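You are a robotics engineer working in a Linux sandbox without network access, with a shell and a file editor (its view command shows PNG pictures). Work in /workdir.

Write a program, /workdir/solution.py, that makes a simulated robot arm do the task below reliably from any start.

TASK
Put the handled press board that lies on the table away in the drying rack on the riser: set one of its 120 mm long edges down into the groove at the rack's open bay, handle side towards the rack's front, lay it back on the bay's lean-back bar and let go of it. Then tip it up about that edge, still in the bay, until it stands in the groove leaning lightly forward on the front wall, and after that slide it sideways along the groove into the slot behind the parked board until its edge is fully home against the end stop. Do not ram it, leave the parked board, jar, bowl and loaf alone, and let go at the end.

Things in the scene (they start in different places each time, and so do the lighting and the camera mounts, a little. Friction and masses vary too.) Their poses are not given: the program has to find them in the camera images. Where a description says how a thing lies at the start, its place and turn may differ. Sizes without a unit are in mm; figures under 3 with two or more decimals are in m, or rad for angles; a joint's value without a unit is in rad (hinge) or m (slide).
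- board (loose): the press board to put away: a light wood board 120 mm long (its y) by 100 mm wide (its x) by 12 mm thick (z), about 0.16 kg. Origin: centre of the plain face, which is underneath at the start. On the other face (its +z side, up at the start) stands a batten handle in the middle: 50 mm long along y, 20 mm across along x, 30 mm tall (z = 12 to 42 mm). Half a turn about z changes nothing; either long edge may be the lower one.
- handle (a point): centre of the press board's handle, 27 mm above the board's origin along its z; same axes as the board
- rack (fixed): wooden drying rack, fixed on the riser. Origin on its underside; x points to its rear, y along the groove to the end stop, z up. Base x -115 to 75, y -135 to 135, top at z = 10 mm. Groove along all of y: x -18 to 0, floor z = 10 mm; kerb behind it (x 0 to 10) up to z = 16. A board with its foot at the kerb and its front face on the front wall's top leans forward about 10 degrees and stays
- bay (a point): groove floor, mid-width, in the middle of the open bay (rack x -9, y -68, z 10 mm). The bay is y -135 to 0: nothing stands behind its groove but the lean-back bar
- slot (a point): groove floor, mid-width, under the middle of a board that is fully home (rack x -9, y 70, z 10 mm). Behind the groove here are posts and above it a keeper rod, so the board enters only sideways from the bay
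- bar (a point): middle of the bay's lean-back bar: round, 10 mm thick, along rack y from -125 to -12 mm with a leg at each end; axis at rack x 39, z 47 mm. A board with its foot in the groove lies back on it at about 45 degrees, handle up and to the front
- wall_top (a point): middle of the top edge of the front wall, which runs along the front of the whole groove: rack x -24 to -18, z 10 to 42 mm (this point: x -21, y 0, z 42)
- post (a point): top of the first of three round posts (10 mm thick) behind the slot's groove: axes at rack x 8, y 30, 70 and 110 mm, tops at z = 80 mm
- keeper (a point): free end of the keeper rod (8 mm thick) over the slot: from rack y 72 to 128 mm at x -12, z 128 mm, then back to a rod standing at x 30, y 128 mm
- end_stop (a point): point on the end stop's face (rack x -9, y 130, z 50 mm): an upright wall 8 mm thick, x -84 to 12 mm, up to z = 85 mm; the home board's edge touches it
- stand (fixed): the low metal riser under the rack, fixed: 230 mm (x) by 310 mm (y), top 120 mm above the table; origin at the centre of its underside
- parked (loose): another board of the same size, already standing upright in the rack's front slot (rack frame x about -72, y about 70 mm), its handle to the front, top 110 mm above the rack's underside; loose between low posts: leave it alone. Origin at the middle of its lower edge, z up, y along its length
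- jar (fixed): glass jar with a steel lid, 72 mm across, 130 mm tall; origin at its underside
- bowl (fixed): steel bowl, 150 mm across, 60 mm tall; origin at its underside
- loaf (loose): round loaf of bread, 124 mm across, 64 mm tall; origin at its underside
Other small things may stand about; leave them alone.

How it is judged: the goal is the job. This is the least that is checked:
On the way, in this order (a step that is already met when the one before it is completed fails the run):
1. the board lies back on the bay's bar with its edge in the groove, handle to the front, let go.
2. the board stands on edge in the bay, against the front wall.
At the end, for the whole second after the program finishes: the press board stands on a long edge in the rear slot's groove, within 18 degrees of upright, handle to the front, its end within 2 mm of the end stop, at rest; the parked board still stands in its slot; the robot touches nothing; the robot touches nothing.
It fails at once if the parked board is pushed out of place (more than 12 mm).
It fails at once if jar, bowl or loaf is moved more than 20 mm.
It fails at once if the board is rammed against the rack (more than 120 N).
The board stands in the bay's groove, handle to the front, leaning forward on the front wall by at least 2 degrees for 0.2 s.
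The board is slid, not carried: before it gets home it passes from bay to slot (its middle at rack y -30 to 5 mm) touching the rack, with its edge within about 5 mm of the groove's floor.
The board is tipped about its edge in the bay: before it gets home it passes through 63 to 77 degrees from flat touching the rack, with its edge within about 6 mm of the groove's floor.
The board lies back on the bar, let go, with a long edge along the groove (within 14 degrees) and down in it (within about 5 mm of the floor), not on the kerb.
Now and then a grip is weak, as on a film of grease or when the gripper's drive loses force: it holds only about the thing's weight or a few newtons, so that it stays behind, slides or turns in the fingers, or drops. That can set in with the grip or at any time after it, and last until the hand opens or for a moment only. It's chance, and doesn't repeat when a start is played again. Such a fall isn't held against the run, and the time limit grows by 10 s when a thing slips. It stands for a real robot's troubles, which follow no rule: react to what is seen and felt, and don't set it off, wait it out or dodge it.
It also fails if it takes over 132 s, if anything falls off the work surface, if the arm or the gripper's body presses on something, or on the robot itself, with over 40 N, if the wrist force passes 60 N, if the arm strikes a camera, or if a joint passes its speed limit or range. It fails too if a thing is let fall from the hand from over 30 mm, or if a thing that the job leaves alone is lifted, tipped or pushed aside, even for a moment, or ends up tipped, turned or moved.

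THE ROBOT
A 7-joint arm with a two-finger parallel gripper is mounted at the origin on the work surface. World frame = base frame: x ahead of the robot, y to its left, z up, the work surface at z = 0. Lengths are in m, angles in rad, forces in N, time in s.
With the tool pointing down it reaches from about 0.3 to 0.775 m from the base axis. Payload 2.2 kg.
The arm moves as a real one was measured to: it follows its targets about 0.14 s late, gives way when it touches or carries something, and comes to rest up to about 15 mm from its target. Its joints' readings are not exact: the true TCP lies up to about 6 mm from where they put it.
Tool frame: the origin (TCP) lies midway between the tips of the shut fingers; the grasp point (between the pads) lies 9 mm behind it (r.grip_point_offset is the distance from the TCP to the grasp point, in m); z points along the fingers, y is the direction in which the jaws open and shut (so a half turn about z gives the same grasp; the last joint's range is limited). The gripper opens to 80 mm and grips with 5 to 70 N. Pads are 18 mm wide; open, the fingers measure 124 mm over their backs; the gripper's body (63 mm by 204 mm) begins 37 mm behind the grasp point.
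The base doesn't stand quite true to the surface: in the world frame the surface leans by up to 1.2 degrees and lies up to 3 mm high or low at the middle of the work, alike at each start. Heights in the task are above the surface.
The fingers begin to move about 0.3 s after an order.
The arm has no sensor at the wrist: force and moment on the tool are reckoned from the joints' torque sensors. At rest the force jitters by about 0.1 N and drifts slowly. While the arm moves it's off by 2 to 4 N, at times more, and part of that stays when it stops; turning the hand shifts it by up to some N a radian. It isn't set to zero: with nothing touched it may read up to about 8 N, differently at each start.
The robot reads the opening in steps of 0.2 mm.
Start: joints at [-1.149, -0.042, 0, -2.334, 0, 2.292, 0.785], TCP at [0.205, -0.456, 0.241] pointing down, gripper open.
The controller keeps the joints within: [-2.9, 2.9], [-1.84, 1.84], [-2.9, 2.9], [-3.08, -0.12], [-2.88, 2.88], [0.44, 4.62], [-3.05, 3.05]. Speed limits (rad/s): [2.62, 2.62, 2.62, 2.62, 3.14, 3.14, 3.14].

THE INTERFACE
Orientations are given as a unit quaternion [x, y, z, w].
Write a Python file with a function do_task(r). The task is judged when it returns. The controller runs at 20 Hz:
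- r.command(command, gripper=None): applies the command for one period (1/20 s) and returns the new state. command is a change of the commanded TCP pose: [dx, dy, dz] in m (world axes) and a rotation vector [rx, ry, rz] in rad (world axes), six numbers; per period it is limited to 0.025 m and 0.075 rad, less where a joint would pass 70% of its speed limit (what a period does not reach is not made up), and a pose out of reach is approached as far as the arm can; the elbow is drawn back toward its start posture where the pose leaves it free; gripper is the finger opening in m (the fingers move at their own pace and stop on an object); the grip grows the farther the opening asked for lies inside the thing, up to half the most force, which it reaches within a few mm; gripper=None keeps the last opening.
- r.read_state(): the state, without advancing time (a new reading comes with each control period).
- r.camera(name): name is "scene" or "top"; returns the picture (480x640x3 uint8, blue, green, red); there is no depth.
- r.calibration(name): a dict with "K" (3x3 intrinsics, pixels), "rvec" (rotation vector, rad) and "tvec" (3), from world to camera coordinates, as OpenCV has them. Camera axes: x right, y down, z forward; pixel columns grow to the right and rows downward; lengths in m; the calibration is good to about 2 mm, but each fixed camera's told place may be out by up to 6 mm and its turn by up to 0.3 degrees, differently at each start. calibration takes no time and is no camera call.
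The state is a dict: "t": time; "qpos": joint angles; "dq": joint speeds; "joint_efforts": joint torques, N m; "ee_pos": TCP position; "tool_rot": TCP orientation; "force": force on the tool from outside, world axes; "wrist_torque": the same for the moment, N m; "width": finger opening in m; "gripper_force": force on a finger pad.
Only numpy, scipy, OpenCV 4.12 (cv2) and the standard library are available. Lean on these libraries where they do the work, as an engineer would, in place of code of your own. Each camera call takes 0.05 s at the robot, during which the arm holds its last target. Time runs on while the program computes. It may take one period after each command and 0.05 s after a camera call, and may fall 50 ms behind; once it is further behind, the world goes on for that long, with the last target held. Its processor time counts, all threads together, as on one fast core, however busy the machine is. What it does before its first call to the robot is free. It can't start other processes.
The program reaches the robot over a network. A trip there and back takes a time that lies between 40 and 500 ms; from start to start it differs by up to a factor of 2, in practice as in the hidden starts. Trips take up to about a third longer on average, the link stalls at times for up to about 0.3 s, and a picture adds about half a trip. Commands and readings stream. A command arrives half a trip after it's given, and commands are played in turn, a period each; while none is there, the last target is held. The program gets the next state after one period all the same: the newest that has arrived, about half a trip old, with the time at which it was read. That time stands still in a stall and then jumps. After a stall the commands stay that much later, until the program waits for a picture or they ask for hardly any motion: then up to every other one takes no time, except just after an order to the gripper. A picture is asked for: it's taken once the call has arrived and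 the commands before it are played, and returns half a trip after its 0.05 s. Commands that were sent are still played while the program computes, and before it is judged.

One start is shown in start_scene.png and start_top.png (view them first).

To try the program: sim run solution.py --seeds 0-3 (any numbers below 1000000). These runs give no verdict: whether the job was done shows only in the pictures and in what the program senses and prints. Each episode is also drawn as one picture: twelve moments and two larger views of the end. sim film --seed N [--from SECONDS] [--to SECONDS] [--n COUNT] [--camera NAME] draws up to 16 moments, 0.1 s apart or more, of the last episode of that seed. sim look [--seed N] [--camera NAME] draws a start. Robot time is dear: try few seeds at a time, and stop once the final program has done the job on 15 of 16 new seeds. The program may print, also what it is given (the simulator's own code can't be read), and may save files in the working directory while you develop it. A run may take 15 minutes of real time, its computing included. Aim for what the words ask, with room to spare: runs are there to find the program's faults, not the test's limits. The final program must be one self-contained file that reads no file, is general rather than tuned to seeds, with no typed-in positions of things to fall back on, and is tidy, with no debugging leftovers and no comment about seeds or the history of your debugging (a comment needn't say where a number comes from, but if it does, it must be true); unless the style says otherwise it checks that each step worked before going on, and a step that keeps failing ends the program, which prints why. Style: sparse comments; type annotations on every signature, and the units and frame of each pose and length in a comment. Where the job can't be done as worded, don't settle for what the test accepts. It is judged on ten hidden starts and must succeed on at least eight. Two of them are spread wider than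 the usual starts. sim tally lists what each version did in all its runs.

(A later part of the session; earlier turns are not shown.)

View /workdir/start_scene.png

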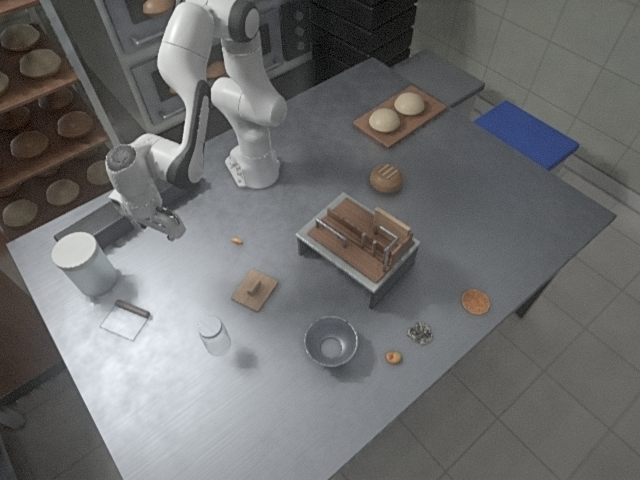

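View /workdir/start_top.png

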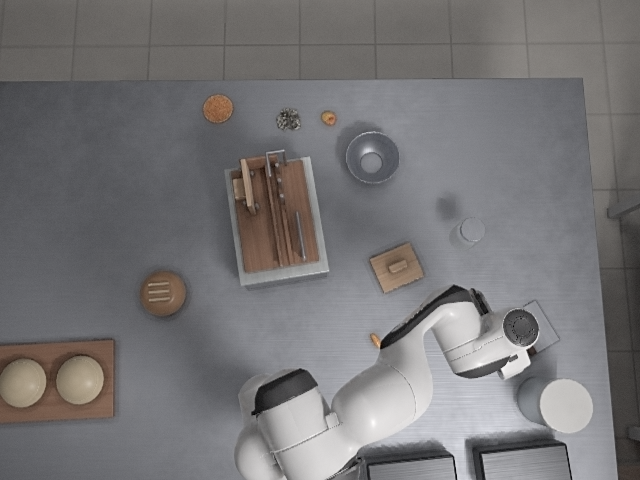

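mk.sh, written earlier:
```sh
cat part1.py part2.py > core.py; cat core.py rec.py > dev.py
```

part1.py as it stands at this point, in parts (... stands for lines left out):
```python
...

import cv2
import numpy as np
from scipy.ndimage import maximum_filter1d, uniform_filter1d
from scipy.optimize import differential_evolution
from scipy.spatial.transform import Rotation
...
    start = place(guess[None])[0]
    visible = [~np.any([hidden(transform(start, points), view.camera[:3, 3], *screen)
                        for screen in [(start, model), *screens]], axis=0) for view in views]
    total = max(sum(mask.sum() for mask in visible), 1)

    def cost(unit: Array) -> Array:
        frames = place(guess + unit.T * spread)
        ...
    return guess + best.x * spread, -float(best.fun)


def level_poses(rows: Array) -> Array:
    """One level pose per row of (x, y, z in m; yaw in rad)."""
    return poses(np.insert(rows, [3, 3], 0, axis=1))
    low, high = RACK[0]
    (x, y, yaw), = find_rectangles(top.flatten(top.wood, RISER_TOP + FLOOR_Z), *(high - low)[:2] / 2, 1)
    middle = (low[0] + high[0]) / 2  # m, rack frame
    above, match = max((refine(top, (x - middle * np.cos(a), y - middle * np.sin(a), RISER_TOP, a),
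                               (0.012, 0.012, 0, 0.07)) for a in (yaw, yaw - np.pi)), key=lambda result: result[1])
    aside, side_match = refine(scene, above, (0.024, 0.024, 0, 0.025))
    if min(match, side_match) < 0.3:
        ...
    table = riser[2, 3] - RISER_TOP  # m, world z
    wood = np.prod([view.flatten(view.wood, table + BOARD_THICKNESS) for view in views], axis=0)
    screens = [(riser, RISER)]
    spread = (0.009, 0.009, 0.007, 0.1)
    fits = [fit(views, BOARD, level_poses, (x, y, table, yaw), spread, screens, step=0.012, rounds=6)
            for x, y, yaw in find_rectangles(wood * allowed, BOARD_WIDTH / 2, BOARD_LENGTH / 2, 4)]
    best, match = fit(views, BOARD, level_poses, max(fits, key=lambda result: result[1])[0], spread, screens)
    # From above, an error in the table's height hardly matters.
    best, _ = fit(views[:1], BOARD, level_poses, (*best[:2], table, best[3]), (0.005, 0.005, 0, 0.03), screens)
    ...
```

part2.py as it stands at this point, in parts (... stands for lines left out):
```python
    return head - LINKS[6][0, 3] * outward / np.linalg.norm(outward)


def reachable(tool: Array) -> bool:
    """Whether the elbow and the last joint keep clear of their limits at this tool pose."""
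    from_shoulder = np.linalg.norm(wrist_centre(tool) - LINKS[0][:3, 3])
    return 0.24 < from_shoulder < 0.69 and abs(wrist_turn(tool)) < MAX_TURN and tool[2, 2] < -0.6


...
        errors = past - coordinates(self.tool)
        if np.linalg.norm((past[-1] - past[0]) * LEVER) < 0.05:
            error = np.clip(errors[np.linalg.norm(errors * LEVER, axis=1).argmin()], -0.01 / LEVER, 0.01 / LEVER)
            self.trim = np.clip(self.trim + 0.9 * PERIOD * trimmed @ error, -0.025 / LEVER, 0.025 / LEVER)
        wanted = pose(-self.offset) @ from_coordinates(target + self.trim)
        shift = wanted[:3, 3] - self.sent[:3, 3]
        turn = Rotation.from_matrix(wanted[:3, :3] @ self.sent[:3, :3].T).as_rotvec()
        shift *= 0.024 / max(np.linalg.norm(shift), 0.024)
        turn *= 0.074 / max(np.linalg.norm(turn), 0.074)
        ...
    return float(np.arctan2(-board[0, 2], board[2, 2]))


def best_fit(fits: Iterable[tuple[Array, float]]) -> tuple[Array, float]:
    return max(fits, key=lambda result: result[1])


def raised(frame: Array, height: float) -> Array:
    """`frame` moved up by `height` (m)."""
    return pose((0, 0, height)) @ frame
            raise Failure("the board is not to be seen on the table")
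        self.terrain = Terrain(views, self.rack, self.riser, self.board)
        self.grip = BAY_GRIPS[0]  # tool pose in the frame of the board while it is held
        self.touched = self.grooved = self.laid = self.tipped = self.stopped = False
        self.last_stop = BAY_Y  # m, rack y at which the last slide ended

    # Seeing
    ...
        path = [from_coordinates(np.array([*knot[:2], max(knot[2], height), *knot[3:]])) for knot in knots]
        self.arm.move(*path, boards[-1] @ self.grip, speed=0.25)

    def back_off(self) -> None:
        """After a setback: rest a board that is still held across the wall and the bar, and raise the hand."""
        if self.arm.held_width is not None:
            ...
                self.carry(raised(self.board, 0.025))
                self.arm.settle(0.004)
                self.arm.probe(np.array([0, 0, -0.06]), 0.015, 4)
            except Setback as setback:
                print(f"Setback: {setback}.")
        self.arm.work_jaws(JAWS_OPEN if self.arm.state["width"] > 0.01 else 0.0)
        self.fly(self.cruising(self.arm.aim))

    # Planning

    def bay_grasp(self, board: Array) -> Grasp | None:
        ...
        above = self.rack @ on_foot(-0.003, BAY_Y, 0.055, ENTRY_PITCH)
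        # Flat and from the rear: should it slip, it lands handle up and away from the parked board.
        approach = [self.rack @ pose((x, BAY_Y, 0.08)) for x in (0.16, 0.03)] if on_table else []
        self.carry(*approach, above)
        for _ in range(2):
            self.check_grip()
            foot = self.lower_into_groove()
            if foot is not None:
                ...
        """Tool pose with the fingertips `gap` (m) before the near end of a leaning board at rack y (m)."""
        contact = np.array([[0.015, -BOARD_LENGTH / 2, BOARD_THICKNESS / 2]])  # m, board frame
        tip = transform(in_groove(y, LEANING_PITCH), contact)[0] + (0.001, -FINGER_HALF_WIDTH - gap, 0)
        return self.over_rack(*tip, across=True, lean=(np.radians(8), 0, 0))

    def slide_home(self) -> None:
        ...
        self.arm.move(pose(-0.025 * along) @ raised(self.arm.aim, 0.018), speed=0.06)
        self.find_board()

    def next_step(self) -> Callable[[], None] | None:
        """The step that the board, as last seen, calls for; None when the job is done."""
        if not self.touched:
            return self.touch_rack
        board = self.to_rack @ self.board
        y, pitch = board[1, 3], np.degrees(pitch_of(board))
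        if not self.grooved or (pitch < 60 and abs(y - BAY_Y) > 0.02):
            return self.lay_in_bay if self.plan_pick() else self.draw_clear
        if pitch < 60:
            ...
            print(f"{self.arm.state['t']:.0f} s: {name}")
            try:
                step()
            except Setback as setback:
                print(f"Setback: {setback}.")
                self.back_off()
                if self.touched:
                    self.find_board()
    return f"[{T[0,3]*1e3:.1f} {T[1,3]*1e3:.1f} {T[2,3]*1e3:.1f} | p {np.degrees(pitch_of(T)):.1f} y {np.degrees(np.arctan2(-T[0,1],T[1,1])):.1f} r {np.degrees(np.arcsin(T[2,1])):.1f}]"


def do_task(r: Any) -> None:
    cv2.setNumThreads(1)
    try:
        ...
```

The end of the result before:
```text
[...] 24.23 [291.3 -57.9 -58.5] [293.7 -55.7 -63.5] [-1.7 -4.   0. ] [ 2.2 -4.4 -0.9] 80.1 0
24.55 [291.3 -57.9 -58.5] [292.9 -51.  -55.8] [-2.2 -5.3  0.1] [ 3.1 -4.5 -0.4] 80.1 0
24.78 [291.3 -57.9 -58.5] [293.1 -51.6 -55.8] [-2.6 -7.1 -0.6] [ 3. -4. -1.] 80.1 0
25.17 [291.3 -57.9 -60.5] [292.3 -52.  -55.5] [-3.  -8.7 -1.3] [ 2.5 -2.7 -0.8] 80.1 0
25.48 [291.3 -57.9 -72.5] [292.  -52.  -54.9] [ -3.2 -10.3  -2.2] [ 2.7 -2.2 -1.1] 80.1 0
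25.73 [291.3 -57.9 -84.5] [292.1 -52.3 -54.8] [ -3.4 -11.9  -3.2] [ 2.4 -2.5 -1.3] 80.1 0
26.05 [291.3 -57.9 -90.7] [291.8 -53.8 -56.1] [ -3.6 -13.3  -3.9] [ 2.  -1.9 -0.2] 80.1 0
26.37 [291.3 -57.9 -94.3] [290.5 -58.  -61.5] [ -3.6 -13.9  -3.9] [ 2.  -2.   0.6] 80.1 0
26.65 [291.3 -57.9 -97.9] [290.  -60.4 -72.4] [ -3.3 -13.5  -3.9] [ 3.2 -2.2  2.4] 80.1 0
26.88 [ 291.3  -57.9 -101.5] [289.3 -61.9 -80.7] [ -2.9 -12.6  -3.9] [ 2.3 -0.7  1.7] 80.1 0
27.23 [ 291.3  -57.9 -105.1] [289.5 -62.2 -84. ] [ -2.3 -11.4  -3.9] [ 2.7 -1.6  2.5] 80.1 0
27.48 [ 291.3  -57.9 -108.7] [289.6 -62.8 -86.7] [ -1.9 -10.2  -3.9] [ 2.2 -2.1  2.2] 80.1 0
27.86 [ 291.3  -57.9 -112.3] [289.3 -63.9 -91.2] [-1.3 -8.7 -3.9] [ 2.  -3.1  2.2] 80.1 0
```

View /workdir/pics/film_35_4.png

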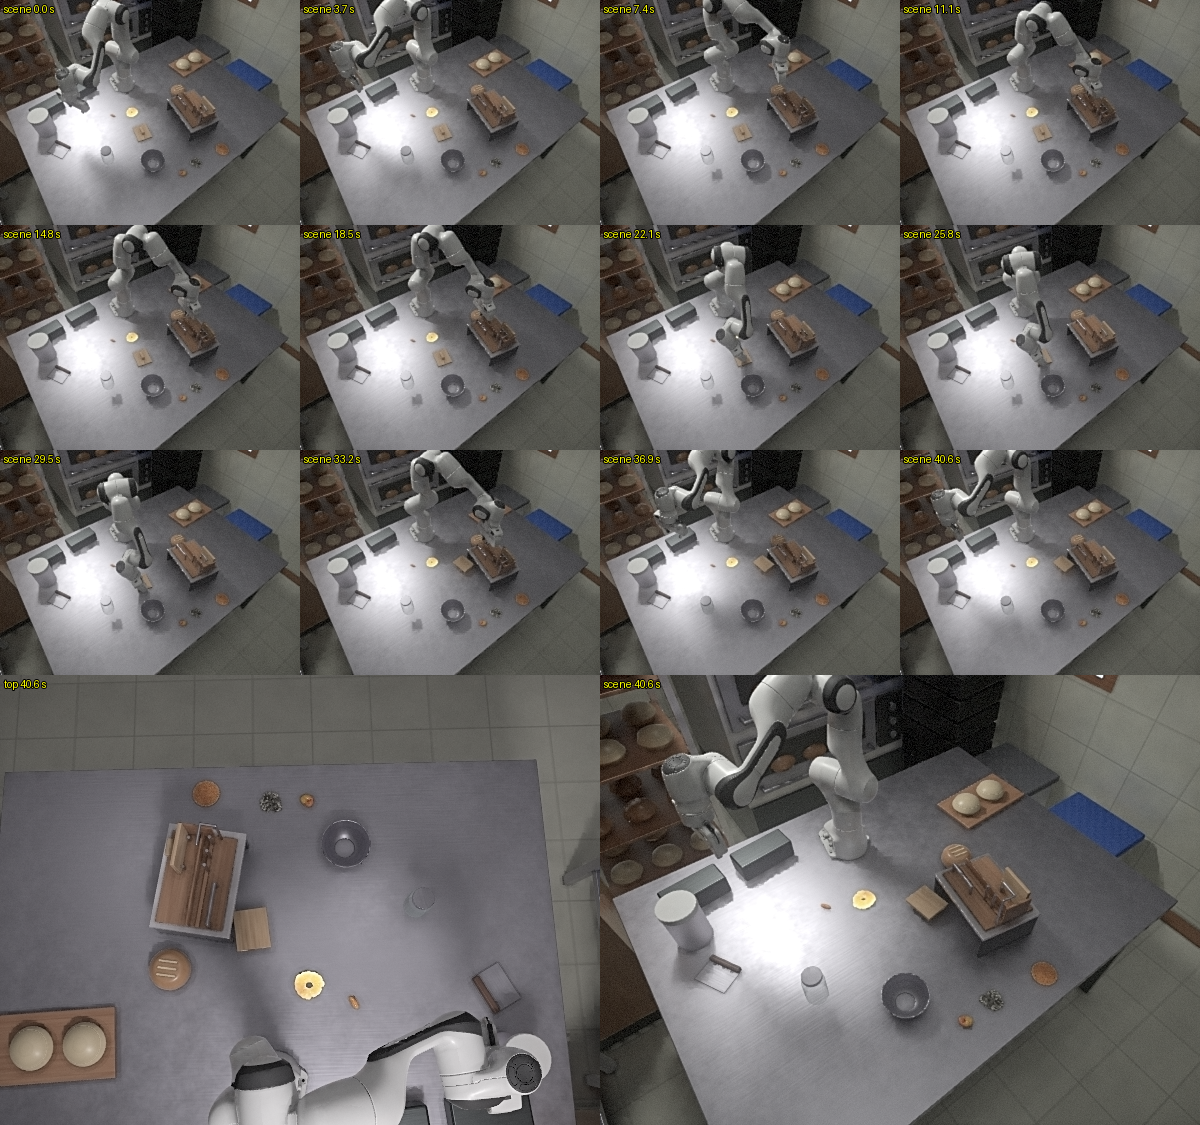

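View /workdir/pics/part_2_4.png

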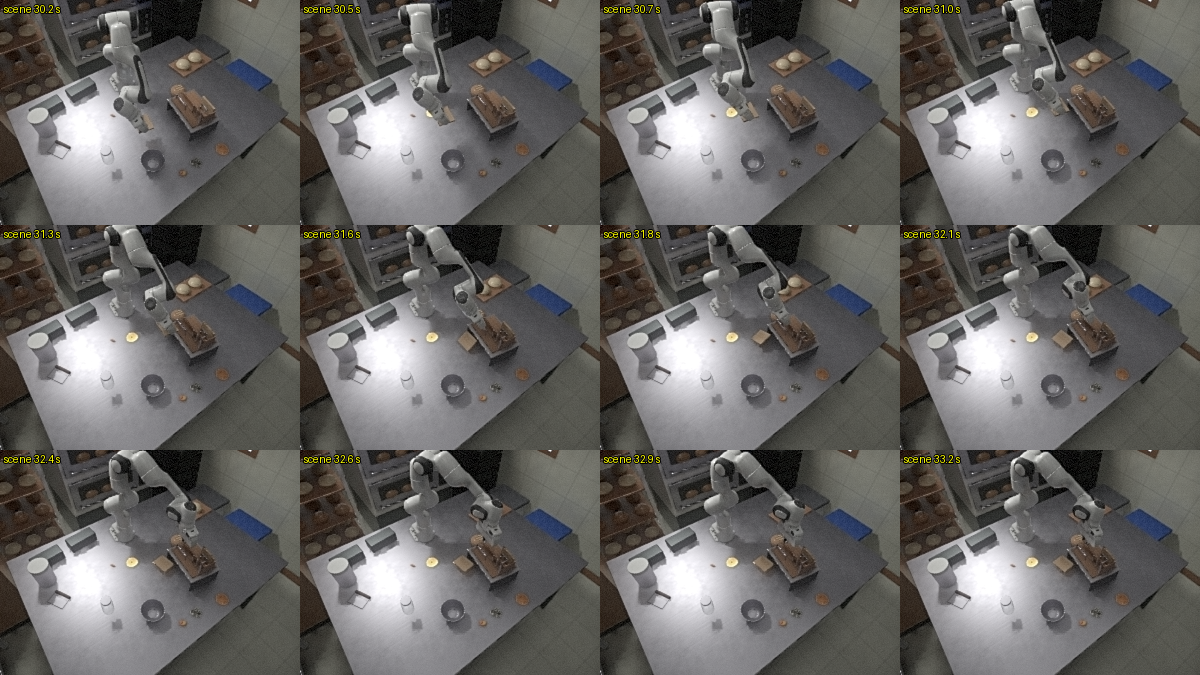

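```bash
cd /workdir; python3 - <<'E'
def rep(a,b,n=1):
    global s
    assert s.count(a)>=1,a
    s=s.replace(a,b)
s=open('part1.py').read()
rep("    total = max(sum(mask.sum() for mask in visible), 1)\n","    total = max(sum(mask.sum() for mask in visible), 0.3 * len(points) * len(views))\n")
open('part1.py','w').write(s)
s=open('part2.py').read()
rep("""0.025 / LEVER)
""","""0.025 / LEVER)
        else:
            self.trim = 0.95 * self.trim
""")
rep("        self.carry(*approach, above)\n","        self.carry(*approach, above)\n        self.board = self.rack @ in_groove(BAY_Y, LYING_PITCH)\n")
open('part2.py','w').write(s)
E
sh mk.sh
cat > inj.py <<'E'

_n={'p':0,'l':0}
_pu,_ca,_lo=Job.pick_up,Job.carry,Job.lower_into_groove
def pu(self,g):
    _n['p']+=1
    if MODE=='T' and _n['p']==1:
        _n['nom']=g.grip; H=pose((0,0,.024)); g=Grasp(g.board,H@pose(rotvec=(0,-.45,0))@np.linalg.inv(H)@g.grip,g.room)
    _pu(self,g)
def ca(self,*b):
    if 'nom' in _n:
        _ca(self,*b[:-1]); self.grip=_n.pop('nom'); self.arm.move(b[-1]@self.grip,speed=.1)
    else: _ca(self,*b)
def lo(self):
    _n['l']+=1
    if MODE=='K' and _n['l']==1:
        self.arm.move(self.rack@on_foot(.006,BAY_Y,.026,ENTRY_PITCH)@self.grip,speed=.03); self.arm.settle(.002); self.arm.probe(np.array([0,0,-.03]),.01,4)
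        f=(self.to_rack@self.arm.tool@np.linalg.inv(self.grip)@pose((-.05,0,0)))[:3,3]; print('KERB',f*1e3); return f+(.002,0,0)
    return _lo(self)
Job.pick_up,Job.carry,Job.lower_into_groove=pu,ca,lo
E
(cat core.py; echo "MODE='T'"; cat inj.py rec.py) > dev2.py; sim run dev2.py --seeds 6;(cat core.py; echo "MODE='K'"; cat inj.py rec.py) > dev2.py; sim run dev2.py --seeds 5
```

```text
seed 6: ran (98.98 s, 2.63 s of it while the program computed)
  peaks (forces smoothed over 0.04 s; joint_speed as a share of its limit): {'wrist_N': 16.15, 'joint_speed': 0.42}
  printed:
    1 s: touch rack
    TOUCH 2 -6.4 [-52.3 -110.8 16.4 | p -179.9 y 0.2 r 0.0] 9.9167
    TOUCH 0 -0.3 [-32.7 -107.4 28.8 | p -179.6 y -0.6 r 0.1] 12.8917
    TOUCH 1 -2.6 [-19.1 -145.4 32.5 | p 179.7 y 0.1 r 0.4] 17.3083
    18 s: lay in bay
    GRASP [385.0 -191.4 0.0 | p -0.0 y -23.4 r 0.0] 0.024 17.7083
    DOWN [-1.0 -0.2 7.4 | p -0.0 y 0.1 r 0.1] 26.4167
    GRIP 0.049848 34.90982472896576 27.9
    HELD [-7.2 -1.4 13.0 | p -35.4 y 0.5 r 0.3] 0.37 [0.42, 0.53, 0.53] 35.8417
    Setback: the board has turned in the fingers.
    LOOK [29.2 -65.4 41.8 | p 39.5 y 0.0 r 0.0] 0.36 [8.8 -68.3 47.7 | p 10.1 y 1.7 r 1.9] [0.56, 0.41] 42.025
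    42 s: lay in bay
    GRASP [503.6 110.8 167.7 | p 1.8 y -90.9 r 1.9] 0.018000000000000002 42.025
    DOWN [2.6 0.2 -4.1 | p -0.1 y -0.0 r -0.0] 49.525
    GRIP 0.049848 34.882856011390686 51.0
    HELD [-0.3 -2.9 0.2 | p -2.7 y 0.4 r -0.6] 0.5 [0.5, 0.44, 0.41] 55.475
    PRE [-4.0 -63.6 25.8 | p 50.2 y -0.1 r -0.1] 58.5083
    FLOOR True [ -8.2 -69.8  11.6] 61.2917
    LOOK [27.8 -67.1 44.8 | p 44.0 y 0.0 r 0.0] 0.48 [27.6 -66.4 45.3 | p 43.5 y -0.4 r 1.9] [0.32, 0.49] 65.0083
    65 s: tip up
    TIP [-5.2 -68.4 96.7 | p 179.8 y 0.1 r 0.0] [-6.1 -67.1 94.6 | p 180.0 y 0.0 r -0.0] [ 0.6 -1.6  0.1] 75.8
    LOOK [-9.6 -66.2 61.3 | p 99.6 y 0.0 r 0.0] 0.48 [-3.3 -67.8 50.2 | p 9.3 y 1.6 r -0.9] [0.24] 78.4583
    78 s: slide home
    START False [-16.9 -134.4 73.9 | p 180.0 y -90.5 r -0.1] 85.8333
    SLIDE False [-13.1 -15.1 73.9 | p -179.9 y -90.1 r 0.1] 91.0083
    HOME True [-12.8 2.3 74.6 | p -179.8 y -90.0 r 0.2] 94.0083
    LOOK [-8.5 67.9 61.4 | p 101.8 y 0.0 r 0.0] 0.42 [-3.3 -55.8 40.6 | p 14.7 y -0.6 r 0.9] [0.18] 95.7417
    Done: the board is home against the end stop.
    log 17
seed 6 drawn, picture: /workdir/pics/film_36_6.png
1 run
seed 5: ran (78.13 s, 2.06 s of it while the program computed)
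  peaks (forces smoothed over 0.04 s; joint_speed as a share of its limit): {'wrist_N': 15.31, 'joint_speed': 0.43}
  printed:
    1 s: touch rack
    TOUCH 2 -6.1 [-52.1 -111.3 16.1 | p -180.0 y 0.2 r -0.0] 9.6833
    TOUCH 0 1.0 [-34.0 -106.8 28.0 | p -179.5 y -0.4 r 0.1] 12.4917
    TOUCH 1 -3.3 [-20.9 -144.7 31.9 | p 179.8 y 0.0 r 0.2] 16.6417
    17 s: lay in bay
    GRASP [505.6 -293.6 0.0 | p -0.0 y 19.3 r 0.0] 0.012 17.0417
    DOWN [2.2 0.2 3.1 | p 0.0 y 0.1 r 0.0] 25.4833
    GRIP 0.049848 34.99975383281708 26.7833
    HELD [-3.8 -1.4 -1.3 | p 2.0 y 0.4 r 0.0] 0.5 [0.5, 0.45, 0.41] 35.0333
    KERB [  5.8 -67.3  18.6]
    LOOK [29.7 -68.3 45.5 | p 45.2 y -0.0 r 0.0] 0.5 [29.2 -68.2 43.5 | p 45.7 y 0.1 r 1.2] [0.33, 0.52] 45.125
    45 s: tip up
    TIP [-5.2 -71.8 99.4 | p -180.0 y 0.1 r 0.2] [-6.1 -68.3 94.6 | p 180.0 y 0.0 r 0.0] [-0.5 -0.3  0.7] 55.7
    LOOK [-10.1 -67.6 61.3 | p 99.9 y -0.0 r 0.0] 0.51 [-5.4 -65.8 36.9 | p 3.7 y -3.2 r -2.9] [0.3] 58.2833
    58 s: slide home
    START False [-17.1 -135.5 74.3 | p 180.0 y -90.3 r -0.1] 65.45
    SLIDE False [-13.1 -15.0 74.2 | p -179.9 y -90.0 r 0.1] 70.6917
    HOME True [-13.1 2.3 74.8 | p -179.8 y -90.0 r 0.2] 73.6083
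    LOOK [-8.1 69.9 61.4 | p 101.2 y -0.0 r 0.0] 0.51 [28.9 -52.6 45.9 | p 12.8 y -2.0 r 1.5] [0.2] 75.3083
    Done: the board is home against the end stop.
    log 18
seed 5 drawn, picture: /workdir/pics/film_37_5.png
1 run
```

```bash
cd /workdir; python3 - <<'E'
import re
def rep(a,b):
    global s
    assert s.count(a)>=1,a
    s=s.replace(a,b)
s=open('part1.py').read()+open('part2.py').read()
s=re.sub(r'^ *print\("[A-Z0-9]+",.*\n','',s,flags=re.M)
a=s.index("def show("); b=s.index("def do_task"); s=s[:a]+s[b:]
rep("""            except Setback as setback:
                print(f"Setback: {setback}.")
                self.back_off()
                if self.touched:
                    self.find_board()
""","""            except Setback as setback:
                print(f"Setback: {setback}.")
                self.upset = True
""")
a=s.index("    def back_off"); b=s.index("    # Planning"); s=s[:a]+s[b:]
rep('''    def next_step(''','''    def recover(self) -> None:
        """Rest a board that is still held across the wall and the bar, raise the hand and find the board."""
        if self.arm.held_width is not None:
            self.board = self.rack @ ACROSS_RAILS
            self.carry(raised(self.board, 0.025))
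            self.arm.settle(0.004)
            if not self.arm.probe(np.array([0, 0, -0.06]), 0.015, 4):
                raise Setback("the rack was not felt under the board")
        self.arm.work_jaws(JAWS_OPEN if self.arm.state["width"] > 0.01 else 0.0)
        self.fly(self.cruising(self.arm.aim))
        if self.touched:
            self.find_board()
        self.upset = False

    def next_step(''')
rep("        if not self.touched:\n            return self.touch_rack","        if self.upset:\n            return self.recover\n        if not self.touched:\n            return self.touch_rack")
rep("        self.touched = self.grooved = self.laid = self.tipped = self.stopped = False\n","""        self.touched = self.laid = self.tipped = False  # steps that have worked
        self.grooved = False  # the board's edge is in the groove
        self.stopped = False  # the last slide ended on the end stop
        self.upset = False  # the last step ended in a setback
""")
rep("""        return self.over_rack(*tip, across=True, lean=(np.radians(8), 0, 0))""","""        # Leaning makes the tips push, low down; close to the base the elbow allows less of it.
        leaning, steeper = (self.over_rack(*tip, across=True, lean=(np.radians(a), 0, 0)) for a in (8, 3))
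        return leaning if arm_reach(leaning) > 0.21 else steeper""")
rep('''def reachable(tool: Array) -> bool:
    """Whether the elbow and the last joint keep clear of their limits at this tool pose."""
    from_shoulder = np.linalg.norm(wrist_centre(tool) - LINKS[0][:3, 3])
    return 0.24 < from_shoulder < 0.69''','''def arm_reach(tool: Array) -> float:
    """Distance (m) from shoulder to wrist at this tool pose."""
    return float(np.linalg.norm(wrist_centre(tool) - LINKS[0][:3, 3]))


def reachable(tool: Array) -> bool:
    """Whether the elbow and the last joint keep clear of their limits at this tool pose."""
    return 0.24 < arm_reach(tool) < 0.69''')
rep("""        y, pitch = board[1, 3], np.degrees(pitch_of(board))
""","""        y, pitch = board[1, 3], np.degrees(pitch_of(board))  # m, rack frame; degrees
        if self.grooved:
            print(f"The board is in the groove at rack y {1000 * y:.0f} mm, {pitch:.0f} degrees from flat.")
""")
rep("import maximum_filter1d","import maximum_filter1d")
# one helper for picking the best fit
rep('''def best_fit(fits: Iterable[tuple[Array, float]]) -> tuple[Array, float]:
    return max(fits, key=lambda result: result[1])


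''','')
rep('''def level_poses(''','''def best_fit(fits: Iterable[tuple[Array, float]]) -> tuple[Array, float]:
    return max(fits, key=lambda result: result[1])


def level_poses(''')
rep("""    above, match = max((refine(top, (x - middle * np.cos(a), y - middle * np.sin(a), RISER_TOP, a),
                               (0.012, 0.012, 0, 0.07)) for a in (yaw, yaw - np.pi)), key=lambda result: result[1])""","""    above, match = best_fit(refine(top, (x - middle * np.cos(a), y - middle * np.sin(a), RISER_TOP, a),
                                   (0.012, 0.012, 0, 0.07)) for a in (yaw, yaw - np.pi))""")
rep("max(fits, key=lambda result: result[1])[0], spread","best_fit(fits)[0], spread")
rep("    spread = (0.009, 0.009, 0.007, 0.1)\n","    spread = (0.009, 0.009, 0.007, 0.1)  # m and rad, world\n")
open('solution.py','w').write(s)
E
cat solution.py; awk 'length>120' solution.py
```

```text
"""Put the press board away in the drying rack.

Units are m, rad, N and s unless a comment says otherwise. A pose is a 4x4 matrix; it is in the
world frame unless a comment says otherwise. The board's +x side is the edge that ends up on top.
"""
from __future__ import annotations

import copy
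import itertools
from collections import Counter, deque
from dataclasses import dataclass
from typing import Any, Callable, Iterable, Sequence

import cv2
import numpy as np
from scipy.ndimage import maximum_filter1d, uniform_filter1d
from scipy.optimize import differential_evolution
from scipy.spatial.transform import Rotation

Array = np.ndarray
Vector = Sequence[float] | Array


class Failure(Exception):
    """The job cannot go on."""


class Setback(Exception):
    """A step did not work and may be tried again."""


# ---------------------------------------------------------------- geometry


def boxes(*spans: Vector) -> Array:
    """Spans (x0, x1, y0, y1, z0, z1) in mm to an array of (low, high) corners in m."""
    return np.array(spans, float).reshape(-1, 3, 2).transpose(0, 2, 1) / 1000


# Board frame, mm: plate and handle.
BOARD = boxes((-50, 50, -60, 60, 0, 12), (-10, 10, -25, 25, 12, 42))
# Rack frame, mm: base, front wall, kerb, end stop.
RACK = boxes((-115, 75, -135, 135, 0, 10), (-24, -18, -135, 135, 10, 42), (0, 10, -135, 135, 10, 16),
             (-84, 12, 130, 138, 10, 85))
# Rack frame, mm: the parked board and its handle.
PARKED = boxes((-78, -66, 10, 130, 10, 110), (-108, -78, 45, 95, 50, 70))
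# Rack frame, mm: bar, row of posts, keeper.
RODS = boxes((34, 44, -130, -7, 10, 52), (3, 13, 25, 115, 10, 80), (-16, 34, 68, 132, 10, 132))
# Frame at the middle of the riser's top, mm: the whole riser, and its top face.
RISER, RISER_FACE = boxes((-115, 115, -155, 155, -120, 0)), boxes((-115, 115, -155, 155, 0, 0))
# Tool frame, mm: body, wrist, last links, the two open fingers.
HAND = boxes((-32, 32, -102, 102, -112, -46), (-45, 45, -45, 45, -190, -112), (-55, 55, -55, 55, -290, -190),
             (-10, 10, 40, 62, -46, 0), (-10, 10, -62, -40, -46, 0))

RISER_TOP = 0.120  # m above the table
FLOOR_Z, WALL_TOP_Z = 0.010, 0.042  # m, rack frame
WALL_FRONT_X, WALL_BACK_X = -0.024, -0.018  # m, rack frame
BAY_Y, HOME_Y = -0.068, 0.070  # m, rack frame: middle of the board
BOARD_WIDTH, BOARD_LENGTH, BOARD_THICKNESS = 0.100, 0.120, 0.012  # m
HANDLE_LENGTH, HANDLE_WIDTH = 0.050, 0.020  # m
FINGER_HALF_WIDTH, FINGERTIP_THICKNESS, JAWS_OPEN = 0.009, 0.013, 0.080  # m
LYING_PITCH, LEANING_PITCH = np.radians(43), np.radians(100)  # rad from flat


def pose(position: Vector = (0, 0, 0), rotvec: Vector = (0, 0, 0)) -> Array:
    """Pose from a position (m) and a rotation vector (rad), in the frame they are given in."""
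    result = np.eye(4)
    result[:3, :3] = Rotation.from_rotvec(rotvec).as_matrix()
    result[:3, 3] = position
    return result


def poses(rows: Array) -> Array:
    """One pose per row of (x, y, z in m; roll, pitch, yaw in rad); pitch raises the +x side."""
    result = np.tile(np.eye(4), (len(rows), 1, 1))
    result[:, :3, :3] = Rotation.from_euler("yxz", rows[:, [4, 3, 5]] * (-1, 1, 1)).as_matrix()
    result[:, :3, 3] = rows[:, :3]
    return result


def transform(frame: Array, points: Array) -> Array:
    """Points (m) given in `frame`, one pose or a stack, expressed in its parent frame."""
    return points @ np.swapaxes(frame[..., :3, :3], -1, -2) + frame[..., None, :3, 3]


def on_foot(x: float, y: float, z: float, pitch: float) -> Array:
    """Board pose, rack frame, with the middle of its plain face's lower edge at x, y, z (m)."""
    return pose((x, y, z), (0, -pitch, 0)) @ pose((BOARD_WIDTH / 2, 0, 0))


def tool_pose(position: Vector, yaw: float, lean: Vector = (0, 0, 0)) -> Array:
    """Tool at `position` (m) pointing down, turned by `yaw`, then by the rotation vector `lean` (rad)."""
    return pose(position, lean) @ pose(rotvec=(0, 0, yaw)) @ pose(rotvec=(np.pi, 0, 0))


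def edge_samples(model: Array, step: float) -> tuple[Array, Array]:
    """Points about `step` (m) apart on the edges of boxes, and their directions; the boxes' frame."""
    rows = []
    for (low, high), axis in itertools.product(model, range(3)):
        count = round((high[axis] - low[axis]) / step)
        ticks = [{low[k], high[k]} for k in range(3)]
        ticks[axis] = np.linspace(low[axis], high[axis], 2 * count + 1)[1::2]
        rows += [(*point, *np.eye(3)[axis]) for point in itertools.product(*ticks)]
    samples = np.array(rows)
    return samples[:, :3], samples[:, 3:]


def hidden(points: Array, eye: Array, frame: Array, model: Array) -> Array:
    """Which world points (m) the boxes of `model`, at pose `frame`, hide from the world point `eye`."""
    inverse = np.linalg.inv(frame)
    start = transform(inverse, points)
    ray = transform(inverse, eye[None]) - start + 1e-9
    skin = 2e-4  # m: a point on a box's surface is not inside it
    a, b = (model[:, None, 0] + skin - start) / ray, (model[:, None, 1] - skin - start) / ray
    return (np.maximum(np.minimum(a, b).max(-1), 0) < np.maximum(a, b).min(-1)).any(0)


# ---------------------------------------------------------------- vision

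CELL = 0.003  # m
# World x, y (m) of the cells of the map of the work area.
GRID = np.stack(np.meshgrid(np.arange(0.15, 0.9, CELL), np.arange(-0.6, 0.6, CELL), indexing="ij"), -1)


class View:
    """One picture and its camera."""

    def __init__(self, image: Array, intrinsics: Array, camera: Array) -> None:
        self.intrinsics, self.camera = intrinsics, camera  # pixels; the camera's pose
        blue, green, red = cv2.split(np.log(cv2.GaussianBlur(image.astype(np.float32), (0, 0), 0.6) + 12))
        self.features = cv2.merge([(red + green + blue) / 3, 1.5 * (red - blue), 2 * (red - green)])
        warmth, redness = (red - other - np.median((red - other)[::4, ::4]) for other in (blue, green))
        self.wood = np.clip((warmth - 0.08) / 0.15, 0, 1)
        self.near_wood = cv2.dilate(np.clip((warmth - 0.03) / 0.05, 0, 1), np.ones((3, 3)))
        self.yellowness = cv2.GaussianBlur(1 - redness / np.maximum(warmth, 0.06), (3, 3), 0)
        self.gradient = self.slopes(self.features)
        self.change: tuple[Array, Array] | None = None

    def since(self, earlier: View) -> View:
        """This view with only the wooden edges and the wood that are new; the board is yellower than the rack."""
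        view = copy.copy(self)
        view.change = self.slopes(self.features - earlier.features)
        yellower = np.clip((self.yellowness - earlier.yellowness - 0.015) / 0.04, 0, 1)
        view.wood = self.wood * np.maximum(yellower, 1 - earlier.wood)
        return view

    @staticmethod
    def slopes(image: Array) -> tuple[Array, Array]:
        return tuple(cv2.Sobel(image, cv2.CV_32F, *order, scale=1 / 8) for order in ((1, 0), (0, 1)))

    @staticmethod
    def sample(image: Array, pixels: Array) -> Array:
        return cv2.remap(image, pixels.astype(np.float32), None, cv2.INTER_CUBIC)

    def project(self, points: Array) -> Array:
        """World points (m) to pixels."""
        rays = (points - self.camera[:3, 3]) @ (self.camera[:3, :3] @ self.intrinsics.T)
        return rays[..., :2] / rays[..., 2:]

    def flatten(self, image: Array, height: float) -> Array:
        """`image` on the cells of GRID at world z = `height` (m)."""
        return self.sample(image, self.project(np.dstack([GRID, np.full(GRID.shape[:2], height)])))

    def edge_evidence(self, points: Array, directions: Array) -> Array:
        """From 0 to 1: how clearly an edge runs through each world point (m) in its direction."""
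        pixels = self.project(points)
        along = (self.project(points + 1e-3 * directions) - pixels).astype(np.float32)
        along /= np.linalg.norm(along, axis=-1, keepdims=True) + 1e-9
        tx, ty = along[..., :1], along[..., 1:]
        gx, gy = (self.sample(g, pixels) for g in self.gradient)
        across = np.linalg.norm(gx * ty - gy * tx, axis=-1)
        clutter = np.linalg.norm(gx * tx + gy * ty, axis=-1)
        if self.change is None:
            return across / (across + clutter + 0.06)
        gx, gy = (self.sample(g, pixels) for g in self.change)
        across = np.minimum(across, np.linalg.norm(gx * ty - gy * tx, axis=-1))
        return across / (across + clutter + 0.06) * self.sample(self.near_wood, pixels)


def fit(views: Sequence[View], model: Array, place: Callable[[Array], Array], guess: Vector, spread: Vector,
        screens: Sequence[tuple[Array, Array]] = (), step: float = 0.007, rounds: int = 22) -> tuple[Array, float]:
    """Parameters within guess +- spread at which the edges of `model` match best, and the match.

    `place` maps rows of parameters to poses, `screens` are (pose, boxes) that may hide the model,
    and `step` (m) is the spacing of the samples on its edges.
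    """
    guess, spread = np.array(guess, float), np.array(spread, float)
    points, directions = edge_samples(model, step)
    start = place(guess[None])[0]
    visible = [~np.any([hidden(transform(start, points), view.camera[:3, 3], *screen)
                        for screen in [(start, model), *screens]], axis=0) for view in views]
    total = max(sum(mask.sum() for mask in visible), 0.3 * len(points) * len(views))

    def cost(unit: Array) -> Array:
        frames = place(guess + unit.T * spread)
        turns = np.swapaxes(frames[:, :3, :3], 1, 2)
        return -sum((view.edge_evidence(transform(frames, points[mask]), directions[mask] @ turns).sum(1)
                     for view, mask in zip(views, visible) if mask.any()), np.zeros(len(frames))) / total

    best = differential_evolution(cost, [(-1, 1)] * len(guess), x0=np.zeros(len(guess)), maxiter=rounds, popsize=12,
                                  mutation=(0.3, 0.8), recombination=0.9, tol=0, polish=False, seed=0,
                                  vectorized=True, updating="deferred")
    return guess + best.x * spread, -float(best.fun)


def best_fit(fits: Iterable[tuple[Array, float]]) -> tuple[Array, float]:
    return max(fits, key=lambda result: result[1])


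def level_poses(rows: Array) -> Array:
    """One level pose per row of (x, y, z in m; yaw in rad)."""
    return poses(np.insert(rows, [3, 3], 0, axis=1))


def find_rectangles(wood: Array, half_x: float, half_y: float, count: int) -> list[Array]:
    """World x, y (m) and yaw of the `count` patches on the map most like a rectangle of these half sizes (m)."""
    rim = 0.014  # m
    reach = int(np.hypot(half_x + rim, half_y + rim) / CELL) + 1
    x, y = np.mgrid[-reach:reach + 1, -reach:reach + 1] * CELL
    yaws, matches = np.radians(np.arange(0, 180, 5)), []
    for yaw in yaws:
        depth = np.minimum(half_x - abs(x * np.cos(yaw) + y * np.sin(yaw)),
                           half_y - abs(y * np.cos(yaw) - x * np.sin(yaw)))
        inner = np.clip(depth / CELL + 0.5, 0, 1)
        ring = np.clip((depth + rim) / CELL + 0.5, 0, 1) - inner
        matches.append(cv2.filter2D(wood, -1, inner / inner.sum() - ring / ring.sum()))
    match, turn = np.max(matches, 0), yaws[np.argmax(matches, 0)]
    found = []
    for _ in range(count):
        cell = np.unravel_index(match.argmax(), match.shape)
        found.append(np.append(GRID[cell], turn[cell]))
        match[np.linalg.norm(GRID - GRID[cell], axis=-1) < 2 * half_x] = -1
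    return found


def find_rack(top: View, scene: View) -> tuple[Array, list[Array]]:
    """The rack's pose, and per camera the world shift (m) that makes it see the rack there."""
    def refine(view: View, guess: Vector, spread: Vector) -> tuple[Array, float]:
        parked = (level_poses(np.array([guess]))[0], PARKED)
        return fit([view], RACK, level_poses, guess, spread, [parked], step=0.01, rounds=20)

    low, high = RACK[0]
    (x, y, yaw), = find_rectangles(top.flatten(top.wood, RISER_TOP + FLOOR_Z), *(high - low)[:2] / 2, 1)
    middle = (low[0] + high[0]) / 2  # m, rack frame
    above, match = best_fit(refine(top, (x - middle * np.cos(a), y - middle * np.sin(a), RISER_TOP, a),
                                   (0.012, 0.012, 0, 0.07)) for a in (yaw, yaw - np.pi))
    aside, side_match = refine(scene, above, (0.024, 0.024, 0, 0.025))
    if min(match, side_match) < 0.3:
        raise Failure("the rack is not to be seen")
    mean = (above + aside) / 2
    return level_poses(mean[None])[0], [(mean - seen)[:3] for seen in (above, aside)]


def find_riser(views: Sequence[View], rack: Array) -> Array:
    """Pose of the middle of the riser's top."""
    middle = RACK[0].mean(0) * (1, 1, 0)  # m, rack frame

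    def place(rows: Array) -> Array:
        return rack @ level_poses(rows)

    best, _ = fit(views, RISER_FACE, place, (*middle, 0), (0.018, 0.018, 0, 0.02),
                  [(rack, np.vstack([RACK, PARKED]))], step=0.015, rounds=12)
    return place(best[None])[0]


def find_rim(views: Sequence[View], radius: float, height: float, allowed: Array) -> Array:
    """World x, y (m) of the level metal rim of this radius and world z (m), among the `allowed` cells."""
    reach = int(radius / CELL) + 3
    x, y = np.mgrid[-reach:reach + 1, -reach:reach + 1] * CELL
    ring = np.exp(-((np.hypot(x, y) - radius) / 0.004) ** 2)
    angle = 2 * np.arctan2(y, x)
    match = allowed.astype(float)
    for view in views:
        gy, gx = View.slopes(view.flatten(view.features[..., 0].copy(), height))
        weight = (1 - view.flatten(cv2.dilate(view.wood, np.ones((3, 3))), height)) / (gx ** 2 + gy ** 2 + 0.008 ** 2)
        radial = (cv2.filter2D((gx ** 2 - gy ** 2) * weight, -1, ring * np.cos(angle))
                  + cv2.filter2D(2 * gx * gy * weight, -1, ring * np.sin(angle)))
        match *= cv2.dilate(np.maximum(radial, 0), np.ones((3, 3)))
    return GRID[np.unravel_index(match.argmax(), match.shape)]


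def beside(frame: Array, box: Array, margin: float) -> Array:
    """The cells of GRID farther than `margin` (m) from the footprint of `box` at pose `frame`."""
    local = (GRID - frame[:2, 3]) @ frame[:2, :2]
    return np.any((local < box[0, :2] - margin) | (local > box[1, :2] + margin), axis=-1)


def find_on_table(views: Sequence[View], riser: Array, allowed: Array) -> tuple[Array, float]:
    """Pose of the board lying handle up on the `allowed` cells of the table, and how well it matches."""
    table = riser[2, 3] - RISER_TOP  # m, world z
    wood = np.prod([view.flatten(view.wood, table + BOARD_THICKNESS) for view in views], axis=0)
    screens = [(riser, RISER)]
    spread = (0.009, 0.009, 0.007, 0.1)  # m and rad, world
    fits = [fit(views, BOARD, level_poses, (x, y, table, yaw), spread, screens, step=0.012, rounds=6)
            for x, y, yaw in find_rectangles(wood * allowed, BOARD_WIDTH / 2, BOARD_LENGTH / 2, 4)]
    best, match = fit(views, BOARD, level_poses, best_fit(fits)[0], spread, screens)
    # From above, an error in the table's height hardly matters.
    best, _ = fit(views[:1], BOARD, level_poses, (*best[:2], table, best[3]), (0.005, 0.005, 0, 0.03), screens)
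< truncated lines 299-767 >
...   raise Failure("there is no room for the hand at the board's handle")
        return max(options, key=lambda option: option[0])[1]

    def way_out(self, grasp: Grasp, candidates: Sequence[Array], enough: Callable[[Array], bool]) -> Array | None:
        """The first level shift (m, world) free for hand and board that gives a board pose good `enough`."""
        hand, board = transform(grasp.board @ grasp.grip, HAND_POINTS), transform(grasp.board, BOARD_POINTS)
        for shift in candidates:
            way = np.linspace(0, 1, 8)[:, None, None] * shift
            board_room = self.terrain.clearance(board + way)
            if (board_room[-1] > 0.014 and np.all(np.diff(np.minimum(board_room, 0.006)) >= 0)
                    and self.terrain.clearance(hand + way).min() >= min(grasp.room, 0.009)
                    and enough(pose(shift) @ grasp.board)):
                return shift
        return None

    def on_table(self) -> bool:
        return self.board[2, 3] < self.terrain.table + RISER_TOP / 2

    def plan_pick(self) -> tuple[Grasp, Array] | None:
        """A grasp for the bay and the level shift (m, world) that frees the board for lifting, if there is room."""
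        grasp = self.bay_grasp(self.board)
        if not self.on_table():
            if grasp is None or grasp.room < 0.005:
                raise Failure("the board lies on the rack where the hand has no room to grip it")
            return grasp, np.zeros(3)
        if grasp is None or grasp.room < 0.011:
            return None
        shift = self.way_out(grasp, shifts(0.04, 0.01), lambda board: True)
        return None if shift is None else (grasp, shift)

    # Steps

    def feel(self, axis: int, travel: float, speed: float, contact: float) -> None:
        """Probe along a rack axis by `travel` (m) at `speed` (m/s); a stop puts the TCP at rack `contact` (m)."""
        way = self.rack[:3, axis]
        if not self.arm.probe(way * travel, speed):
            raise Setback("the rack was not felt")
        error = contact - (self.to_rack @ self.arm.tool)[axis, 3]
        if abs(error) > 0.022:
            raise Setback("the rack was not felt where it is seen")
        self.arm.correct(way * error)

    def touch_rack(self) -> None:
        """Feel the base, the front wall and the wall's end, to tie the arm's readings to the pictures."""
        x, y, z = -0.052, -0.112, FLOOR_Z + 0.02  # m, rack frame: over open ground in front of the bay
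        self.fly(self.over_rack(x, y, z + 0.04), jaws=0.0)
        self.arm.move(self.over_rack(x, y, z), speed=0.06)
        self.feel(2, -0.04, 0.014, FLOOR_Z)
        self.arm.move(self.over_rack(x, y, z), speed=0.1)
        self.arm.wait(0.6)
        self.feel(0, 0.055, 0.022, WALL_FRONT_X - FINGER_HALF_WIDTH)
        wall_end, wall_middle = RACK[1, 0, 1], RACK[1, :, 0].mean()  # m, rack frame
        clear = wall_end - 0.035
        self.arm.move(self.over_rack(x, y, z), self.over_rack(x, clear, z), self.over_rack(wall_middle, clear, z),
                      speed=0.12)
        self.arm.wait(0.3)
        self.feel(1, 0.06, 0.022, wall_end - FINGERTIP_THICKNESS)
        self.arm.move(self.over_rack(wall_middle, clear + 0.01, z), speed=0.1)
        self.touched = True

    def draw_clear(self) -> None:
        """Draw the board along the table to where the hand has room to grip it for the bay."""
        grasp = self.any_grasp()
        # Closing jaws turn the handle square to themselves.
        skew = np.arctan2(-grasp.grip[0, 1], grasp.grip[1, 1])
        squared = pose(rotvec=(0, 0, (skew + np.pi / 4) % (np.pi / 2) - np.pi / 4))

        def roomy(board: Array) -> bool:
            options = [self.bay_grasp(board), self.bay_grasp(board @ squared)]
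            return all(option and option.room > 0.02 for option in options) and self.terrain.clearance(
                transform(board @ squared, BOARD_POINTS)) > 0.014

        shift = self.way_out(grasp, shifts(0.16, 0.02)[1:], roomy)
        if shift is None:
            raise Failure("there is no way to draw the board clear")
        tool = grasp.board @ grasp.grip
        self.fly(raised(tool, 0.1), jaws=JAWS_OPEN)
        self.arm.settle(0.005)
        self.arm.move(raised(tool, 0.025), speed=0.07)
        if not self.arm.probe(np.array([0, 0, -0.025]), 0.022):
            self.arm.settle(0.004, 2.5)
        if self.arm.tool[2, 3] > tool[2, 3] + 0.008:
            raise Setback("the fingers did not get down beside the handle")
        width = self.arm.work_jaws(0.0)
        if width < HANDLE_WIDTH - 0.004:
            raise Setback("the fingers did not close on the handle")
        start = raised(self.arm.aim, self.arm.tool[2, 3] - self.arm.aim[2, 3] + 0.007)
        self.arm.move(start, pose(shift) @ start, speed=0.07)
        self.arm.settle(0.004)
        self.board = grasp.board @ squared
        self.board[:2, 3] = self.arm.tool[:2, 3]
        square = abs(self.arm.state["width"] - np.array([HANDLE_WIDTH, HANDLE_LENGTH])).min() < 0.001
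        self.arm.work_jaws(JAWS_OPEN)
        if not square:
            raise Setback("the handle did not stay square in the fingers")

    def pick_up(self, grasp: Grasp) -> None:
        """Grip the handle by its ends."""
        self.grip, self.grooved = grasp.grip, False
        tool = grasp.board @ grasp.grip
        normal, on_table = grasp.board[:3, 2], self.on_table()
        self.fly(pose(0.045 * normal) @ tool, jaws=JAWS_OPEN)
        self.arm.settle(0.005)
        self.arm.move(pose(0.014 * normal) @ tool, speed=0.04)
        # On the table the plate gives the height; on the rack it might tilt if pressed.
        self.arm.probe(-(0.045 if on_table else 0.011) * normal, 0.012, 4)
        if not on_table:
            self.arm.settle(0.002)
        if (self.arm.tool - tool)[:3, 3] @ normal > 0.016:
            raise Setback("the fingers did not get down beside the handle")
        for _ in range(2):
            width = self.arm.work_jaws(0.0)
            if abs(width - HANDLE_LENGTH) < 0.004 and self.arm.state["gripper_force"] > 12:
                self.arm.held_width = width
                return
            self.arm.work_jaws(JAWS_OPEN)
        raise Setback("the fingers did not get a firm hold of the handle")

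    def check_grip(self) -> None:
        """See how the board sits in the fingers."""
        self.arm.settle(0.004)
        views = self.changes(self.look())
        self.arm.wait(PERIOD)
        expected = self.arm.tool @ np.linalg.inv(self.grip)
        _, as_gripped = self.fit_near(views, expected, (0.004, 0.005, 0.003, 0.01, 0.04, 0.01))
        fits = [self.fit_near(views, expected @ HANDLE @ pose(rotvec=(0, sag, 0)) @ np.linalg.inv(HANDLE),
                              (0.012, 0.005, 0.016, 0.01, 0.2, 0.01)) for sag in (0, 0.4, 0.8)]
        seen, match = best_fit(fits)
        moved = np.linalg.inv(expected) @ seen
        if match > as_gripped + 0.05:
            self.grip = np.linalg.inv(pose(moved[:3, 3] * (1, 0, 1), (0, -pitch_of(moved), 0))) @ self.grip
        if abs(np.arctan2(-self.grip[0, 2], -self.grip[2, 2]) - GRIP_LEAN) > np.radians(8):
            raise Setback("the board has turned in the fingers")

    def lower_into_groove(self) -> Array | None:
        """Feel the held board's edge down to the groove's floor; the edge's middle (m, rack frame) if it got there."""
        self.arm.move(self.rack @ on_foot(-0.003, BAY_Y, 0.024, ENTRY_PITCH) @ self.grip, speed=0.03)
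        self.arm.settle(0.0025)
        felt = self.arm.probe(self.rack[:3, :3] @ (-0.012, 0, -0.034), 0.01, 4)
        board = self.to_rack @ self.arm.tool @ np.linalg.inv(self.grip)
        foot = (board @ pose((-BOARD_WIDTH / 2, 0, 0)))[:3, 3]
        return foot if felt and foot[2] < FLOOR_Z + 0.009 else None

    def lay_in_bay(self) -> None:
        """Set the board's edge into the groove, lay it back on the bar and let go."""
        grasp, shift = self.plan_pick()
        on_table = self.on_table()
        self.pick_up(grasp)
        if shift.any():
            self.arm.move(pose(shift) @ raised(self.arm.aim, 0.01), speed=0.05)
        above = self.rack @ on_foot(-0.003, BAY_Y, 0.055, ENTRY_PITCH)
        # Flat and from the rear: should it slip, it lands handle up and away from the parked board.
        approach = [self.rack @ pose((x, BAY_Y, 0.08)) for x in (0.16, 0.03)] if on_table else []
        self.carry(*approach, above)
        self.board = self.rack @ in_groove(BAY_Y, LYING_PITCH)
        for _ in range(2):
            self.check_grip()
            foot = self.lower_into_groove()
            if foot is not None:
                break
            self.arm.move(above @ self.grip, speed=0.05)
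        else:
            raise Setback("the board's edge did not get down into the groove")
        self.board, self.grooved = self.rack @ on_foot(*foot - (0.002, 0, 0), LYING_PITCH), True
        self.arm.move(self.board @ self.grip, speed=0.04)
        self.arm.wait(0.3)
        self.arm.work_jaws(JAWS_OPEN)
        self.find_board()

    def behind_top_edge(self, y: float, pitch: float, gap: float = 0) -> Array:
        """Tool pose with the fingers' sides `gap` (m) behind the top edge of a board in the groove at rack y (m)."""
        overlap = 0.016  # m of finger below the edge
        lean = max(np.pi / 2 - pitch, 0) / 2
        contact = transform(in_groove(y, pitch), np.array([[BOARD_WIDTH / 2, 0, 0]]))[0]
        contact[0] += overlap * np.tan(max(pitch - np.pi / 2, 0))
        tip = contact + Rotation.from_euler("y", lean).apply((FINGER_HALF_WIDTH + gap, 0, -overlap))
        return self.over_rack(*tip, lean=(0, lean, 0))

    def tip_up(self) -> None:
        """Push the top edge from behind with both fingers until the board leans on the front wall."""
        board = self.to_rack @ self.board
        y, start = board[1, 3], min(pitch_of(board), np.pi / 2)
        ready = self.behind_top_edge(y, start, 0.014)
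        self.fly(ready @ pose((0, 0, -0.04)), jaws=0.045)
        self.arm.move(ready, speed=0.06)
        self.arm.settle(0.005)
        self.arm.move(*(self.behind_top_edge(y, pitch) for pitch in np.linspace(start, np.pi / 2, 8)), speed=0.045)
        self.arm.move(self.behind_top_edge(y, LEANING_PITCH), speed=0.015)
        self.arm.settle(0.003, 2)
        self.board = self.rack @ in_groove(y, LEANING_PITCH)
        self.arm.move(self.behind_top_edge(y, LEANING_PITCH, 0.02), speed=0.06)
        self.find_board()

    def at_board_end(self, y: float, gap: float) -> Array:
        """Tool pose with the fingertips `gap` (m) before the near end of a leaning board at rack y (m)."""
        contact = np.array([[0.015, -BOARD_LENGTH / 2, BOARD_THICKNESS / 2]])  # m, board frame
        tip = transform(in_groove(y, LEANING_PITCH), contact)[0] + (0.001, -FINGER_HALF_WIDTH - gap, 0)
        # Leaning makes the tips push, low down; close to the base the elbow allows less of it.
        leaning, steeper = (self.over_rack(*tip, across=True, lean=(np.radians(a), 0, 0)) for a in (8, 3))
        return leaning if arm_reach(leaning) > 0.21 else steeper

    def slide_home(self) -> None:
        """Push the board's near end along the groove until the end stop is felt."""
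        board = self.to_rack @ self.board
        y, (rear, along) = board[1, 3], self.rack[:3, :2].T
        self.stopped = False
        self.fly(self.cruising(self.at_board_end(y, 0.018)), jaws=0.004)
        self.arm.move(self.at_board_end(y, 0.018), speed=0.12)
        self.arm.settle(0.003, 2)
        blocked = self.arm.probe(along * 0.024, 0.02, 7)
        if not blocked:
            # Dragged forward, the board would wedge between wall and kerb, so ease it towards upright.
            ease = 0.004 if pitch_of(board) > np.radians(96) else 0  # m
            self.arm.move(pose(rear * ((self.arm.tool - self.arm.aim)[:3, 3] @ rear + ease)) @ self.arm.aim, speed=0.03)
            brisk = HOME_Y - y - 0.018  # m
            blocked = brisk > 0 and self.arm.probe(along * brisk, 0.03, 9)
        self.stopped = blocked or self.arm.probe(along * 0.045, 0.012, 7)
        y = (self.to_rack @ self.arm.tool)[1, 3] + FINGER_HALF_WIDTH + BOARD_LENGTH / 2
        self.board = self.rack @ in_groove(y, LEANING_PITCH)
        self.stopped &= y > HOME_Y - 0.003 or abs(y - self.last_stop) < 0.001
        self.last_stop = y
        self.arm.move(pose(-0.025 * along) @ raised(self.arm.aim, 0.018), speed=0.06)
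        self.find_board()

    def recover(self) -> None:
        """Rest a board that is still held across the wall and the bar, raise the hand and find the board."""
        if self.arm.held_width is not None:
            self.board = self.rack @ ACROSS_RAILS
            self.carry(raised(self.board, 0.025))
            self.arm.settle(0.004)
            if not self.arm.probe(np.array([0, 0, -0.06]), 0.015, 4):
                raise Setback("the rack was not felt under the board")
        self.arm.work_jaws(JAWS_OPEN if self.arm.state["width"] > 0.01 else 0.0)
        self.fly(self.cruising(self.arm.aim))
        if self.touched:
            self.find_board()
        self.upset = False

    def next_step(self) -> Callable[[], None] | None:
        """The step that the board, as last seen, calls for; None when the job is done."""
        if self.upset:
            return self.recover
        if not self.touched:
            return self.touch_rack
        board = self.to_rack @ self.board
        y, pitch = board[1, 3], np.degrees(pitch_of(board))  # m, rack frame; degrees
        if self.grooved:
            print(f"The board is in the groove at rack y {1000 * y:.0f} mm, {pitch:.0f} degrees from flat.")
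        if not self.grooved or (pitch < 60 and abs(y - BAY_Y) > 0.02):
            return self.lay_in_bay if self.plan_pick() else self.draw_clear
        if pitch < 60:
            self.laid, self.tipped = True, False
        elif not self.laid:
            raise Failure("the board stands in the groove without having lain on the bar")
        self.tipped |= pitch > 94.5
        if not self.tipped:
            return self.tip_up
        return None if self.stopped and y > HOME_Y - 0.005 and pitch < 108 else self.slide_home

    def run(self) -> None:
        tries: Counter[str] = Counter()
        while (step := self.next_step()) is not None:
            name = step.__name__.replace("_", " ")
            tries[name] += 1
            if tries[name] > TRIES:
                raise Failure(f"the step '{name}' has not worked in {TRIES} tries")
            print(f"{self.arm.state['t']:.0f} s: {name}")
            try:
                step()
            except Setback as setback:
                print(f"Setback: {setback}.")
                self.upset = True


def do_task(r: Any) -> None:
    cv2.setNumThreads(1)
    try:
        Job(r).run()
        print("Done: the board is home against the end stop.")
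    except (Failure, Setback) as reason:
        print(f"Stopped: {reason}.")
```

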